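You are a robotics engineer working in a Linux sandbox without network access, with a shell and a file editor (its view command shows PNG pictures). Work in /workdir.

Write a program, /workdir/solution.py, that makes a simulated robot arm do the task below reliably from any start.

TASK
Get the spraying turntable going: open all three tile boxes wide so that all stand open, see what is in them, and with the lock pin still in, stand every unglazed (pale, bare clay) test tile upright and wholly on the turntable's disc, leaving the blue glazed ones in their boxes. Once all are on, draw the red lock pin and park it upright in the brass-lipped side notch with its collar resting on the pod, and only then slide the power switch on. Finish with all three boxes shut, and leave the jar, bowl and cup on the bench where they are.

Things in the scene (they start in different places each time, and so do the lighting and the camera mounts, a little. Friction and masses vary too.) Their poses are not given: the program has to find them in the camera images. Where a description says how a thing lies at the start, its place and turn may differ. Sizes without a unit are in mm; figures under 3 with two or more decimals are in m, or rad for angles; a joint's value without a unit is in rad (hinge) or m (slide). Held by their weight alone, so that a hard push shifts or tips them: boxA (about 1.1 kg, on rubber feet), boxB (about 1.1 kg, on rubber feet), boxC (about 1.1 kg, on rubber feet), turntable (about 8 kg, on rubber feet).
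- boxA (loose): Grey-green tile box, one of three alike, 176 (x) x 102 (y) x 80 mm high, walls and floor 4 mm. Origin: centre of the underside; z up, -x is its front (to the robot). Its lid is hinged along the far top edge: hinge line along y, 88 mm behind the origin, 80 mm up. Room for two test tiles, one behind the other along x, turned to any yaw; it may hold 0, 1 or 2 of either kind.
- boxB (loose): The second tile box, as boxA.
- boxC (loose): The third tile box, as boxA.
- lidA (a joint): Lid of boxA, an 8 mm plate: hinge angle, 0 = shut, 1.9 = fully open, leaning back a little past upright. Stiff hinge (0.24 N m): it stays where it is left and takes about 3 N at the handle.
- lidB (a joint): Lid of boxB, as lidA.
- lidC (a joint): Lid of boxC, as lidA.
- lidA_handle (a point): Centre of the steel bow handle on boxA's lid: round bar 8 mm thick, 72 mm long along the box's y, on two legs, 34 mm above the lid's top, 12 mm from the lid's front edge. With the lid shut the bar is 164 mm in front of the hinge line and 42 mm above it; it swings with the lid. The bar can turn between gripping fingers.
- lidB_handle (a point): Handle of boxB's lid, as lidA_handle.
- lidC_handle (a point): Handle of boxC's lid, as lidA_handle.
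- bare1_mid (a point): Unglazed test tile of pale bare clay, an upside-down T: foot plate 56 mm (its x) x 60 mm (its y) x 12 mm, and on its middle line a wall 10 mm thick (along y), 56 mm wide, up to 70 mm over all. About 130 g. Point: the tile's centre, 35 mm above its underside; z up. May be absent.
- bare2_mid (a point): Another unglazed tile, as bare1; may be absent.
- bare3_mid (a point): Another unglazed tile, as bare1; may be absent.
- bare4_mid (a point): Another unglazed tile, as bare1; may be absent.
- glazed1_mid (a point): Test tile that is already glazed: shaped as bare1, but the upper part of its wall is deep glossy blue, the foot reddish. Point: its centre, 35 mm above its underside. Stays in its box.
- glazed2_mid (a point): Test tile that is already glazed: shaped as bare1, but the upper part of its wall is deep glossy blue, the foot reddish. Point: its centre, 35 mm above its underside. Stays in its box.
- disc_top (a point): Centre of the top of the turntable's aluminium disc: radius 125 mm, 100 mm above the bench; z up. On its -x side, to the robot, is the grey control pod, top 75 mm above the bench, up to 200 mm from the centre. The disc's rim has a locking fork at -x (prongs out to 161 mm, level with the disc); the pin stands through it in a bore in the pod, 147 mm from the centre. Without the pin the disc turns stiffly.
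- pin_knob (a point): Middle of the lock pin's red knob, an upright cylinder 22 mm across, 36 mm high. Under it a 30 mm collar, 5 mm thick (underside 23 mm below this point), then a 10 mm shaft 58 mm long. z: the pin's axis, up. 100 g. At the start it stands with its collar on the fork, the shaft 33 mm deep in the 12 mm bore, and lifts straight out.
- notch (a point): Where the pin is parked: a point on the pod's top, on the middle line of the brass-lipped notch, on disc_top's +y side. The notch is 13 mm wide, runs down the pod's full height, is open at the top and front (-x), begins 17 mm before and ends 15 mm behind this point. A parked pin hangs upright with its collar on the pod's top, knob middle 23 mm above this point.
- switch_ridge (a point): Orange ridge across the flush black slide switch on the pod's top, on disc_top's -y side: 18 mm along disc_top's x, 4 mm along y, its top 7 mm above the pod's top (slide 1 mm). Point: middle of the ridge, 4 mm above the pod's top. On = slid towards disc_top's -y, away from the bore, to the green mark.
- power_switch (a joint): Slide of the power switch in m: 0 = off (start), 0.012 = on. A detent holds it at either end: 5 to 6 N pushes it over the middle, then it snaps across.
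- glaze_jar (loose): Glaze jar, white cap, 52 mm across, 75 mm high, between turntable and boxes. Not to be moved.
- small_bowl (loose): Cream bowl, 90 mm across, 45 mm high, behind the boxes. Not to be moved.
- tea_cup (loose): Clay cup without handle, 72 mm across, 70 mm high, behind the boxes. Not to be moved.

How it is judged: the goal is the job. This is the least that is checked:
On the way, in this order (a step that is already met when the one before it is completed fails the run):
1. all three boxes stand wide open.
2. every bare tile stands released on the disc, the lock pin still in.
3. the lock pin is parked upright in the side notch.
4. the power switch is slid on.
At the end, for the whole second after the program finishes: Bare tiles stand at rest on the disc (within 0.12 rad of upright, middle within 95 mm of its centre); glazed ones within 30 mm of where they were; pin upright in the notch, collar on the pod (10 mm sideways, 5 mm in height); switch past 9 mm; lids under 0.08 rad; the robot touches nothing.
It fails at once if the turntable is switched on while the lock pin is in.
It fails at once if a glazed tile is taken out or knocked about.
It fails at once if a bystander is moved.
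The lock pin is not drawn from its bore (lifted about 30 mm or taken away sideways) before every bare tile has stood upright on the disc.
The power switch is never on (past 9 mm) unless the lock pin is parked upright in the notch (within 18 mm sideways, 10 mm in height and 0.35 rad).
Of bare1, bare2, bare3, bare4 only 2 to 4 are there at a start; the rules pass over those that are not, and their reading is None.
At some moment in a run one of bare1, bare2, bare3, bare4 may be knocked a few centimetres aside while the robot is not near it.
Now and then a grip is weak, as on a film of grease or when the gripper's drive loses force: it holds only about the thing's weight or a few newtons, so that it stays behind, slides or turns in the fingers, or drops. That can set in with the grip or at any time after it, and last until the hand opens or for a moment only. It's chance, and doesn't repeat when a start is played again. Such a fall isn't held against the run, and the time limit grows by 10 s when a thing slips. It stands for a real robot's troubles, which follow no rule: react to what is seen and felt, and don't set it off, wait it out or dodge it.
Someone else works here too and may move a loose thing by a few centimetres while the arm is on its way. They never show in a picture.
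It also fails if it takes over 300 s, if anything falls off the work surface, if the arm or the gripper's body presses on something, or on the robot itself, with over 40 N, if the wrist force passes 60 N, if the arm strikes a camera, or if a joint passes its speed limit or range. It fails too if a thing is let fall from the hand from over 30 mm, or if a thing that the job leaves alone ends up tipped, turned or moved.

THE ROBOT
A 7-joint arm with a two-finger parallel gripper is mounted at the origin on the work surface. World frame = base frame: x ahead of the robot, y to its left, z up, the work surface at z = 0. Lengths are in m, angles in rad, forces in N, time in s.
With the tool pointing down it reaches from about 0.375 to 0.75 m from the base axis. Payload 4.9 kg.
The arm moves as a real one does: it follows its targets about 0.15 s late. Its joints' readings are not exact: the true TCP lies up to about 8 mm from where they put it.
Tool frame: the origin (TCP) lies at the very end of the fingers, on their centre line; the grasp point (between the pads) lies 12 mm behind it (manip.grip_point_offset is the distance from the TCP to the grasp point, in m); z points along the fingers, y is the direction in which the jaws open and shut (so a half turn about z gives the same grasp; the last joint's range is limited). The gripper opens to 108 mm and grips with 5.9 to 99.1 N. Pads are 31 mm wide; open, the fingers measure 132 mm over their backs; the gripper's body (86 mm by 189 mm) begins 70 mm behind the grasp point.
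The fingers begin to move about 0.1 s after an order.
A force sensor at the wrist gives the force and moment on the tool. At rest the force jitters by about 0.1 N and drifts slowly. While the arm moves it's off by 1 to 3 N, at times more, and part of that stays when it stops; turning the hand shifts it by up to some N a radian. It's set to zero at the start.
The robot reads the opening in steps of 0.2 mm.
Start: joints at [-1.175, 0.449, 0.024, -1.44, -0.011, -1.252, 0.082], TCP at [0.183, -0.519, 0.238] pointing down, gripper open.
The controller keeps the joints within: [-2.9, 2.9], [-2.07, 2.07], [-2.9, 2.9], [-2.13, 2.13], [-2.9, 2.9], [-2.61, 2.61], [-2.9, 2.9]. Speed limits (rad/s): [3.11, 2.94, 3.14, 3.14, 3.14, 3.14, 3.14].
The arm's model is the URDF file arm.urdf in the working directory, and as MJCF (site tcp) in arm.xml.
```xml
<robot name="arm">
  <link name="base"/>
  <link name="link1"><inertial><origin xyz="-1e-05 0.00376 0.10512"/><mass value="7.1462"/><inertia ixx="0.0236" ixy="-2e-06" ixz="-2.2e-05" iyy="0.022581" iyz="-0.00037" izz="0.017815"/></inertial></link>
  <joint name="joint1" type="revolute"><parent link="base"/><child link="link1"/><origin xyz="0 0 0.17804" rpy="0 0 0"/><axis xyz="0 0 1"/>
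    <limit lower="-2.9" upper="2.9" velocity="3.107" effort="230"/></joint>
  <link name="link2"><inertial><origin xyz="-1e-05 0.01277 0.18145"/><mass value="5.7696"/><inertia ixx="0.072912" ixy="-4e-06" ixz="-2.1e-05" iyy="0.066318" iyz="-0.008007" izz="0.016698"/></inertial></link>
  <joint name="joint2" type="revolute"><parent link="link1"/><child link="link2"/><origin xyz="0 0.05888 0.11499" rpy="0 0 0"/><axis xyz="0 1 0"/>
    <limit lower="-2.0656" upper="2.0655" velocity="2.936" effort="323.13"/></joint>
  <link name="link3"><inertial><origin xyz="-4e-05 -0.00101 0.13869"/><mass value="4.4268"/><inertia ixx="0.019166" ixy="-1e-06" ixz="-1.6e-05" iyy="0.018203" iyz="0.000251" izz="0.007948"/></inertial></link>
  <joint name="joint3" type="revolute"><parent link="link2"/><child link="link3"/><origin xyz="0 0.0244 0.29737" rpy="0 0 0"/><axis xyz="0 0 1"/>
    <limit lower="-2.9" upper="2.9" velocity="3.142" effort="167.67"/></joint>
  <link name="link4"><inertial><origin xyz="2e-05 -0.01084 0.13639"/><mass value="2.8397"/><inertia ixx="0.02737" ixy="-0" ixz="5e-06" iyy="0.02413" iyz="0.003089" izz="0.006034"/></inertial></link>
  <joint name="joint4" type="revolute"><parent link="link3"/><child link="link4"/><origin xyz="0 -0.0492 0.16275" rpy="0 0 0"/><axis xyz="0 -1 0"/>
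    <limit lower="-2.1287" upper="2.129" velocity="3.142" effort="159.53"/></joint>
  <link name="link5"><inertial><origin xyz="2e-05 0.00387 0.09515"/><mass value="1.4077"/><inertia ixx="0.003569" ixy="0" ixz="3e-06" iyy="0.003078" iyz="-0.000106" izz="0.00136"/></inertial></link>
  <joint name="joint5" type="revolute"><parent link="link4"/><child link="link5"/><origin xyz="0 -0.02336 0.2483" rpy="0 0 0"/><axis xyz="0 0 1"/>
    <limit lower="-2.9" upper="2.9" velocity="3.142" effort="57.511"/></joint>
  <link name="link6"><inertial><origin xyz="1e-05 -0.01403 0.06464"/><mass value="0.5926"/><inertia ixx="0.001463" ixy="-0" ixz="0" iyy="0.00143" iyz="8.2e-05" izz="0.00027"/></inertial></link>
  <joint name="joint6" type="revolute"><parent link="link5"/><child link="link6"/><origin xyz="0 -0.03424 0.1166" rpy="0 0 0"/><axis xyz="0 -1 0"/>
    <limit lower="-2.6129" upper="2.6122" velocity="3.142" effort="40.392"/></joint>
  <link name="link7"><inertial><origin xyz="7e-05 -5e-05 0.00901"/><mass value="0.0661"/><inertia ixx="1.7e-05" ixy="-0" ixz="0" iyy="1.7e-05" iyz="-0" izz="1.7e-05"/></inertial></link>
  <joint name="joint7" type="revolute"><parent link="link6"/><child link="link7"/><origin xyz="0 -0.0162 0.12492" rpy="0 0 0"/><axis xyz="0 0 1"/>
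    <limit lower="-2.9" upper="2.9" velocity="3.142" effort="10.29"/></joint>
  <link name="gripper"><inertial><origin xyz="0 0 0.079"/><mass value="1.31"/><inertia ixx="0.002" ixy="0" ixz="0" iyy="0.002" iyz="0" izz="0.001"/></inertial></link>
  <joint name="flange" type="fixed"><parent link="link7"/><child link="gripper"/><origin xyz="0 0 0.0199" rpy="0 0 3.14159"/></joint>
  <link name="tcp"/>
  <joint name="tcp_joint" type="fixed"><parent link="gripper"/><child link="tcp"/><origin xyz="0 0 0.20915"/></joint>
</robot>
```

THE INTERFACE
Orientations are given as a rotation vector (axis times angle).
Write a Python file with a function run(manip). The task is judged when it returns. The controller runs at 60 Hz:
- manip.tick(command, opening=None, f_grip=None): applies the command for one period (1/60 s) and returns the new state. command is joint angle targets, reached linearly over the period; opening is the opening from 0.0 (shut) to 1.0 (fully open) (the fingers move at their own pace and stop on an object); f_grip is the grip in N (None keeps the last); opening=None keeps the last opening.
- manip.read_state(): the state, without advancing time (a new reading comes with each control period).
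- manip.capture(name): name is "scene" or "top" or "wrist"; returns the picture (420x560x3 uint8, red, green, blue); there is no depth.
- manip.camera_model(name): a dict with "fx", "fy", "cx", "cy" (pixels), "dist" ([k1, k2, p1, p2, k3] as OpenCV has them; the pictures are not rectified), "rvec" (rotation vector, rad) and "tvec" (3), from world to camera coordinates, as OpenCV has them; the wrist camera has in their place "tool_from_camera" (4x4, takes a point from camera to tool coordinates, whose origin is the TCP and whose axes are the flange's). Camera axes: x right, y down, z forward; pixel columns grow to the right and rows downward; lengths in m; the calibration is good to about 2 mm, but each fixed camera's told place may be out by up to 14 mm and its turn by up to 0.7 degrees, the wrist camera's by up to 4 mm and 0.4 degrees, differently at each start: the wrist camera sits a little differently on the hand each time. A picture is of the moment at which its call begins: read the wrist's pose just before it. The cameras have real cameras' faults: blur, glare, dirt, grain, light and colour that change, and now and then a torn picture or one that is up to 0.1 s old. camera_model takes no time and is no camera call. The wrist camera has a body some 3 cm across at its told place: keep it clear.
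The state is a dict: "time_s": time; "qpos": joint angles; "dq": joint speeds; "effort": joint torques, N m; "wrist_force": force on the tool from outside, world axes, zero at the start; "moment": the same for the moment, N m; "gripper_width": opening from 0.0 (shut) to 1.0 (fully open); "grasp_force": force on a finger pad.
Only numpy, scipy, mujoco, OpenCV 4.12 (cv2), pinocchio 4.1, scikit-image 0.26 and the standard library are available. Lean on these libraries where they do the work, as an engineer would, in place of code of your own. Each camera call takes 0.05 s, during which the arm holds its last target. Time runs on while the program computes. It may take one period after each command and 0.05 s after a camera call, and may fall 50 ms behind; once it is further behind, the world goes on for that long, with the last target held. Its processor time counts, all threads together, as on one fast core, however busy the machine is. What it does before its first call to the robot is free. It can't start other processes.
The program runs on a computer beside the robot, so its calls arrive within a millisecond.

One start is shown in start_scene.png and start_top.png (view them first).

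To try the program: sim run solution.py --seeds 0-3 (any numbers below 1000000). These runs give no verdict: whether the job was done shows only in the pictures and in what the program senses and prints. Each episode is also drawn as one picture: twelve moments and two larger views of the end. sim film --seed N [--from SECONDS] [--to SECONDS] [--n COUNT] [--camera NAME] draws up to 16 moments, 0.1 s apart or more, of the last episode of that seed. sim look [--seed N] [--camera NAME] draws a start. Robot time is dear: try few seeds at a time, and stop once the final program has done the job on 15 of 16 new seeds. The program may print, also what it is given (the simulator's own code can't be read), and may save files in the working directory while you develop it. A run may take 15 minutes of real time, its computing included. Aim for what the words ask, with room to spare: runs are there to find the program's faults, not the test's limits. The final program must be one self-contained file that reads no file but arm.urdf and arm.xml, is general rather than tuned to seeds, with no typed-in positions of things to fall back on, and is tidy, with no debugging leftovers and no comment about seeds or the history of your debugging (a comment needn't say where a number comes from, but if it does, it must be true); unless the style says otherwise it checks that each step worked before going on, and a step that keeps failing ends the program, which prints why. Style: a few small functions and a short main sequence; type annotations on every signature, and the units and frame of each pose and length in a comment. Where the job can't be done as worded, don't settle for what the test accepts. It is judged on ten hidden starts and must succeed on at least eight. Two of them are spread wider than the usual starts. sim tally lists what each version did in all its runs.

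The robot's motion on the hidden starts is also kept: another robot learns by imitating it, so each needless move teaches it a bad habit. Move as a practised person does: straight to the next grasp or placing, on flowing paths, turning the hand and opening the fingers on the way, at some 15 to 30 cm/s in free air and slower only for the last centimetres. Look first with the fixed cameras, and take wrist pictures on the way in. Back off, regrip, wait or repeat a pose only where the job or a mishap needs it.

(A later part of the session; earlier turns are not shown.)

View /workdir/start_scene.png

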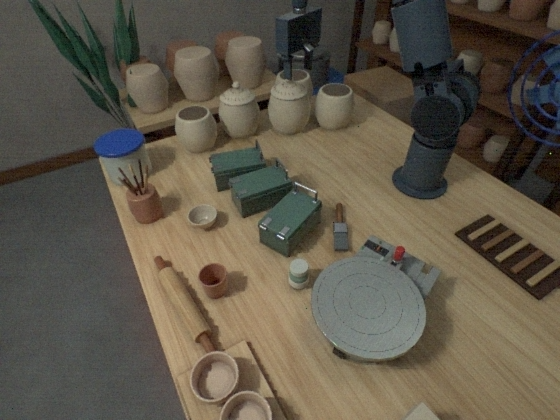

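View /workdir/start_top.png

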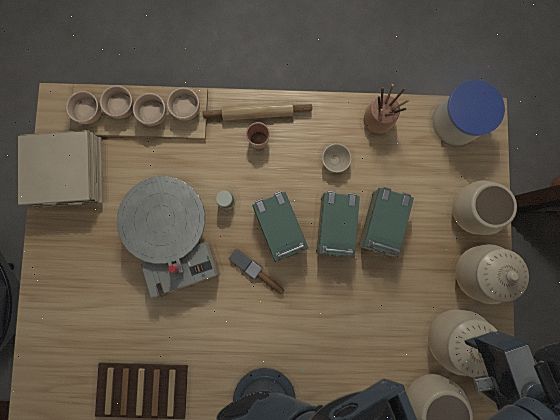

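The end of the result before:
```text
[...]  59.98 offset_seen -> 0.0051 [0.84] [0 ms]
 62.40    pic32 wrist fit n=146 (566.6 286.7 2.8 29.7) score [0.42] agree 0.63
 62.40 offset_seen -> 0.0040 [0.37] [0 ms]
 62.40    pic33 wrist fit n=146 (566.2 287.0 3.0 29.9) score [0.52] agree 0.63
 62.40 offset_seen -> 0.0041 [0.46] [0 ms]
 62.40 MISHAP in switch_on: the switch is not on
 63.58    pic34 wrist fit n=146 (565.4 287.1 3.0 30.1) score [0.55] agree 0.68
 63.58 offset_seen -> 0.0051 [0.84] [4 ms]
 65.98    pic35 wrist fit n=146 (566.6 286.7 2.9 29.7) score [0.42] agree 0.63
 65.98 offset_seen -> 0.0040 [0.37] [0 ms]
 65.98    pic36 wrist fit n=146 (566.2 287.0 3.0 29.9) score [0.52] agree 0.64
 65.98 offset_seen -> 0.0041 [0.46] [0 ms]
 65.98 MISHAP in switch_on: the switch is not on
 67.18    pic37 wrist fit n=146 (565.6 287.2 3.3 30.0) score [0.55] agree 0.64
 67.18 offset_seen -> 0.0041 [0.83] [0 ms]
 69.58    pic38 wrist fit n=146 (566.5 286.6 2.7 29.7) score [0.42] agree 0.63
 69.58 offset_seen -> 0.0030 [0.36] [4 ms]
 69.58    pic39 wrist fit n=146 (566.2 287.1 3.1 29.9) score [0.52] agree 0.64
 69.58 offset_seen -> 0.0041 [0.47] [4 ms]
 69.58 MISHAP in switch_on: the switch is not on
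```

```bash
cd /workdir && python3 dev/show.py 7 pics 31,32,33,34 1.8; python3 dev/show.py 7 tk 60 62.5 3;  python3 dev/show.py 10 tk 56.0 58.0 3
```

View /workdir/pics/a.png

```text
60.05 [442.5 169.1 148. ] [442.2 169.2 157.5] F [ 0.1  0.4 -1.4] w0.5/0 g0.0 switch_on
60.10 [442.5 169.2 143. ] [442.  169.1 153.1] F [-0.9  0.2 -0.1] w0.5/0 g0.0 switch_on
60.15 [442.5 169.1 138. ] [442.2 169.2 149.8] F [-0.6 -0.5  0.4] w0.5/0 g0.0 switch_on
60.20 [442.5 169.1 133. ] [442.7 169.5 146.2] F [-0.5  0.2  0.5] w0.5/0 g0.0 switch_on
60.25 [442.5 169.1 128. ] [442.9 169.6 142.1] F [-0.6  0.2  0. ] w0.5/0 g0.0 switch_on
60.30 [442.4 169.1 123. ] [442.8 169.5 137.4] F [-1.2  0.1 -0. ] w0.5/0 g0.0 switch_on
60.35 [442.3 169.1 118. ] [442.7 169.4 132.4] F [-0.6  0.3 -0.3] w0.5/0 g0.0 switch_on
60.40 [442.3 169.1 113. ] [442.6 169.3 127.3] F [-0.9  0.4  0. ] w0.5/0 g0.0 switch_on
60.45 [442.2 169.  108. ] [442.5 169.1 122.2] F [-0.9  0.3  0.1] w0.5/0 g0.0 switch_on
60.50 [442.1 169.  103.1] [442.4 169.1 117.1] F [-0.3  0.2 -0.3] w0.5/0 g0.0 switch_on
60.55 [442.1 169.   98.5] [442.4 169.  112.1] F [ 0.1  0.3 -0.4] w0.5/0 g0.0 switch_on
60.60 [442.  169.   94.5] [442.3 169.  107.2] F [-0.8  0.1 -0.8] w0.5/0 g0.0 switch_on
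60.65 [442.  169.   91.3] [442.1 169.  102.4] F [-1.1  0.2 -0.3] w0.5/0 g0.0 switch_on
60.70 [442. 169.  89.] [442.  168.9  98. ] F [-0.7  0.4 -0.3] w0.5/0 g0.0 switch_on
60.75 [442.  169.   87.2] [441.8 168.9  94.3] F [-0.6  0.7  0.1] w0.5/0 g0.0 switch_on
60.80 [442.  169.   85.9] [441.8 168.8  91.3] F [ 0.  -0.2 -0.3] w0.5/0 g0.0 switch_on
60.85 [442.  169.   84.7] [441.8 168.8  89. ] F [-0.2 -0.1 -0.5] w0.5/0 g0.0 switch_on
60.90 [442.  169.   83.6] [441.9 168.9  87.3] F [-0.   0.2 -0.7] w0.5/0 g0.0 switch_on
60.95 [442.  169.   82.7] [442.  168.9  86. ] F [-0.2 -0.  -0.3] w0.5/0 g0.0 switch_on
61.00 [442.  169.   82.1] [442.1 169.   84.8] F [-0.6 -0.2 -0.3] w0.5/0 g0.0 switch_on
61.05 [442.  168.9  81.7] [442.1 169.   83.9] F [-0.6 -0.3 -0.3] w0.5/0 g0.0 switch_on
61.10 [442.  168.8  81.6] [442.1 169.   83.1] F [-0.6 -0.  -0.2] w0.5/0 g0.0 switch_on
61.15 [442.2 168.6  81.6] [442.1 169.   82.5] F [-0.5 -0.1 -0.3] w0.5/0 g0.0 switch_on
61.20 [442.5 168.1  81.6] [442.  169.   82.1] F [-0.7  0.  -0.3] w0.5/0 g0.0 switch_on
61.25 [442.9 167.3  81.6] [442.1 169.   81.9] F [-0.6 -0.  -0.3] w0.5/0 g0.0 switch_on
61.30 [443.4 166.4  81.6] [442.2 168.8  81.8] F [-0.5  0.1 -0.3] w0.5/0 g0.0 switch_on
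61.35 [444.1 165.3  81.6] [442.4 168.2  81.7] F [-0.3  0.1 -0.1] w0.5/0 g0.0 switch_on
61.40 [444.7 164.3  81.6] [442.7 167.3  81.6] F [-0.5  0.1  0.1] w0.5/0 g0.0 switch_on
61.45 [445.3 163.2  81.6] [443.1 166.3  81.5] F [-0.6 -0.  -0.1] w0.5/0 g0.0 switch_on
61.50 [445.9 162.1  81.6] [443.8 165.2  81.4] F [-0.7  0.3 -0.4] w0.5/0 g0.0 switch_on
61.55 [446.6 161.   81.6] [444.6 164.1  81.5] F [-0.2 -0.  -0.4] w0.5/0 g0.0 switch_on
61.60 [447.2 159.9  81.6] [445.4 163.   81.5] F [-0.3  0.2 -0.5] w0.5/0 g0.0 switch_on
61.65 [447.8 158.9  81.6] [446.1 161.9  81.5] F [-0.5  0.1 -0.1] w0.5/0 g0.0 switch_on
61.70 [448.4 157.9  81.6] [446.7 160.8  81.5] F [-0.4  0.  -0.4] w0.5/0 g0.0 switch_on
61.75 [448.8 157.1  81.6] [447.3 159.7  81.5] F [-0.5 -0.3 -0.5] w0.5/0 g0.0 switch_on
61.80 [449.2 156.5  81.6] [447.9 158.7  81.5] F [-0.4 -0.5 -0.7] w0.5/0 g0.0 switch_on
61.85 [449.4 156.1  81.6] [448.4 157.8  81.5] F [-0.4 -0.  -0.3] w0.5/0 g0.0 switch_on
61.90 [449.5 156.   81.6] [448.8 157.   81.5] F [-0.2 -0.1  0. ] w0.5/0 g0.0 switch_on
61.95 [449.5 156.   82. ] [449.1 156.5  81.5] F [-0.1  0.2 -0.1] w0.5/0 g0.0 switch_on
62.00 [449.4 156.1  83.6] [449.3 156.2  81.6] F [-0.1  0.1  0.1] w0.5/0 g0.0 switch_on
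62.05 [449.3 156.4  86.7] [449.2 156.   81.7] F [-0.2  0.1 -0.5] w0.5/0 g0.0 switch_on
62.10 [449.  156.7  91.5] [448.9 155.8  82.3] F [-0.1  0.  -0.6] w0.5/0 g0.0 switch_on
62.15 [448.8 157.2  98. ] [448.6 155.7  84.1] F [-0.4 -0.4 -1.4] w0.5/0 g0.0 switch_on
62.20 [448.4 157.7 105.5] [448.3 155.7  87.6] F [-0.4 -0.1 -1.2] w0.5/0 g0.0 switch_on
62.25 [448.1 158.3 113.4] [448.3 156.   92.8] F [-0.4 -0.3 -2. ] w0.5/0 g0.0 switch_on
62.30 [447.8 158.9 121.4] [448.3 156.6  99.5] F [ 0.2 -0.5 -0.9] w0.5/0 g0.0 switch_on
62.35 [447.4 159.5 129.4] [448.3 157.4 107.1] F [-0.8  0.  -0.5] w0.5/0 g0.0 switch_on
62.40 [447.1 160.1 137.3] [448.2 158.1 115. ] F [ 0.2 -0.2  0.1] w0.5/0 g0.0 switch_on
56.01 [582.7 -77.  195.8] [603.8 -86.7 211.8] F [ 1.2 -2.3  2.1] w7.8/0 g12.0 shut_box/swing_lid
56.06 [576.1 -74.2 189.3] [596.3 -83.5 206.6] F [ 0.6 -1.7  2.7] w7.8/0 g12.0 shut_box/swing_lid
56.11 [569.8 -71.5 182.3] [589.1 -80.4 200.9] F [ 1.5 -2.4  2. ] w7.8/0 g12.0 shut_box/swing_lid
56.16 [564. -69. 175.] [582.2 -77.4 194.7] F [ 0.9 -1.6  2.4] w7.8/0 g12.0 shut_box/swing_lid
56.21 [558.5 -66.6 167.3] [575.6 -74.6 188.1] F [ 1.2 -1.1  1.7] w7.8/0 g12.0 shut_box/swing_lid
56.26 [553.4 -64.4 159.3] [569.3 -72.  181.1] F [ 0.1 -1.2  1.2] w7.8/0 g12.0 shut_box/swing_lid
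56.31 [548.8 -62.4 151. ] [563.4 -69.5 173.8] F [-0.1 -0.8  2.4] w7.8/0 g12.0 shut_box/swing_lid
56.36 [544.7 -60.6 142.7] [557.9 -67.1 166.1] F [ 0.3 -0.3  1.6] w7.8/0 g12.0 shut_box
56.41 [541.3 -59.2 135. ] [552.9 -65.  158.4] F [-0.4  0.   1.6] w7.8/0 g12.0 shut_box
56.46 [538.8 -58.  128.6] [548.4 -63.1 150.7] F [-0.3  0.1  1.7] w7.8/0 g12.0 shut_box
56.51 [537.  -57.2 123.6] [544.5 -61.4 143.1] F [-1.  -1.3  1.2] w7.8/0 g12.0 shut_box
56.56 [535.8 -56.7 120.2] [541.3 -60.  136. ] F [ 0.4 -0.2  0.8] w7.8/0 g12.0 shut_box
56.61 [535.2 -56.5 118. ] [538.7 -58.9 129.8] F [ 0.6 -0.4  0.1] w7.8/0 g12.0 shut_box
56.66 [534.8 -56.3 116.5] [536.9 -58.1 124.9] F [-0.2 -0.8  1. ] w7.8/0 g12.0 shut_box
56.71 [534.6 -56.2 115.3] [535.7 -57.6 121.3] F [-0.9 -1.5  1.2] w7.8/0 g12.0 shut_box
56.76 [534.5 -56.2 114.2] [534.9 -57.2 118.8] F [-1.7 -1.9  1.2] w7.8/0 g12.0 shut_box
56.81 [534.4 -56.1 113.3] [534.3 -56.9 117. ] F [-2.5 -2.4  1.7] w7.8/0 g12.0 shut_box
56.86 [534.4 -56.1 112.4] [534.  -56.7 115.6] F [-3.7 -2.8  2. ] w7.8/0 g12.0 shut_box
56.91 [534.4 -56.1 111.5] [533.7 -56.5 114.5] F [-4.8 -2.8  2.1] w7.8/0 g12.0 shut_box
56.96 [534.3 -56.1 110.6] [533.5 -56.2 113.4] F [-5.3 -2.3  2.2] w7.8/0 g12.0 shut_box
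57.01 [534.3 -56.1 109.7] [533.3 -56.  112.5] F [-5.2 -1.8  2.6] w7.6/0 g12.0 shut_box
57.06 [534.2 -56.  108.8] [533.1 -55.9 111.5] F [-5.5 -1.   2.7] w7.6/0 g12.0 shut_box
57.11 [534.2 -56.  107.9] [533.  -55.7 110.5] F [-5.9 -1.   2.6] w7.6/0 g12.0 shut_box
57.16 [534.2 -56.  107. ] [532.8 -55.5 109.6] F [-6.5 -0.3  3.2] w7.6/0 g12.0 shut_box
57.21 [534.1 -56.  106.1] [532.7 -55.4 108.7] F [-6.8 -0.2  2.9] w7.6/0 g12.0 shut_box
57.26 [534.1 -56.  105.2] [532.6 -55.2 107.7] F [-6.7  0.1  2.8] w7.6/0 g12.0 shut_box
57.31 [534.1 -56.  104.3] [532.5 -55.1 106.8] F [-6.7  0.3  2.7] w7.6/0 g12.0 shut_box
57.36 [534.  -55.9 103.4] [532.4 -55.  105.9] F [-7.   0.7  2.8] w7.6/0 g12.0 shut_box
57.41 [534.  -55.9 102.5] [532.3 -54.9 105. ] F [-6.9  0.9  3. ] w7.6/0 g12.0 shut_box
57.46 [533.9 -55.9 101.6] [532.3 -54.8 104.1] F [-8.   1.7  9.6] w7.6/0 g12.0 shut_box
57.51 [532.3 -54.8 104.1] [532.2 -54.8 103.7] F [-10.1   2.7  22. ] w7.6/22 g12.0 shut_box
57.56 [532.3 -54.8 104.1] [532.2 -54.8 103.7] F [-8.   0.7 19.3] w7.6/22 g12.0 shut_box
57.61 [532.3 -54.8 104.1] [532.9 -54.6 103.7] F [ 1.5 -0.9  0.9] w10.5/22 g0.0 shut_box
57.66 [532.3 -54.8 104.4] [533.2 -54.3 103.6] F [ 0.6 -0.6  0.6] w15.9/22 g0.0 shut_box
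57.71 [532.3 -54.8 105.8] [533.2 -54.1 103.6] F [ 0.5 -0.5  0.3] w19.8/22 g0.0 shut_box
57.76 [532.3 -54.8 109. ] [532.7 -54.1 103.7] F [ 0.4 -0.2  0. ] w21.2/22 g0.0 shut_box
57.81 [532.3 -54.8 114.3] [531.9 -54.2 104.3] F [-0.  -0.4 -0.8] w21.7/22 g0.0 shut_box
57.86 [532.3 -54.8 121.8] [531.4 -54.3 106.3] F [-0.3 -0.5 -1.1] w22.0/22 g0.0 shut_box
57.91 [532.3 -54.8 130.7] [531.2 -54.5 110.2] F [-0.2 -0.2 -0.7] w22.0/21 g0.0 shut_box/take_handle/approach
57.96 [532.3 -55.  140.5] [531.4 -54.5 116.1] F [-0.5 -0.9 -0.9] w22.0/21 g0.0 shut_box/take_handle/approach
```

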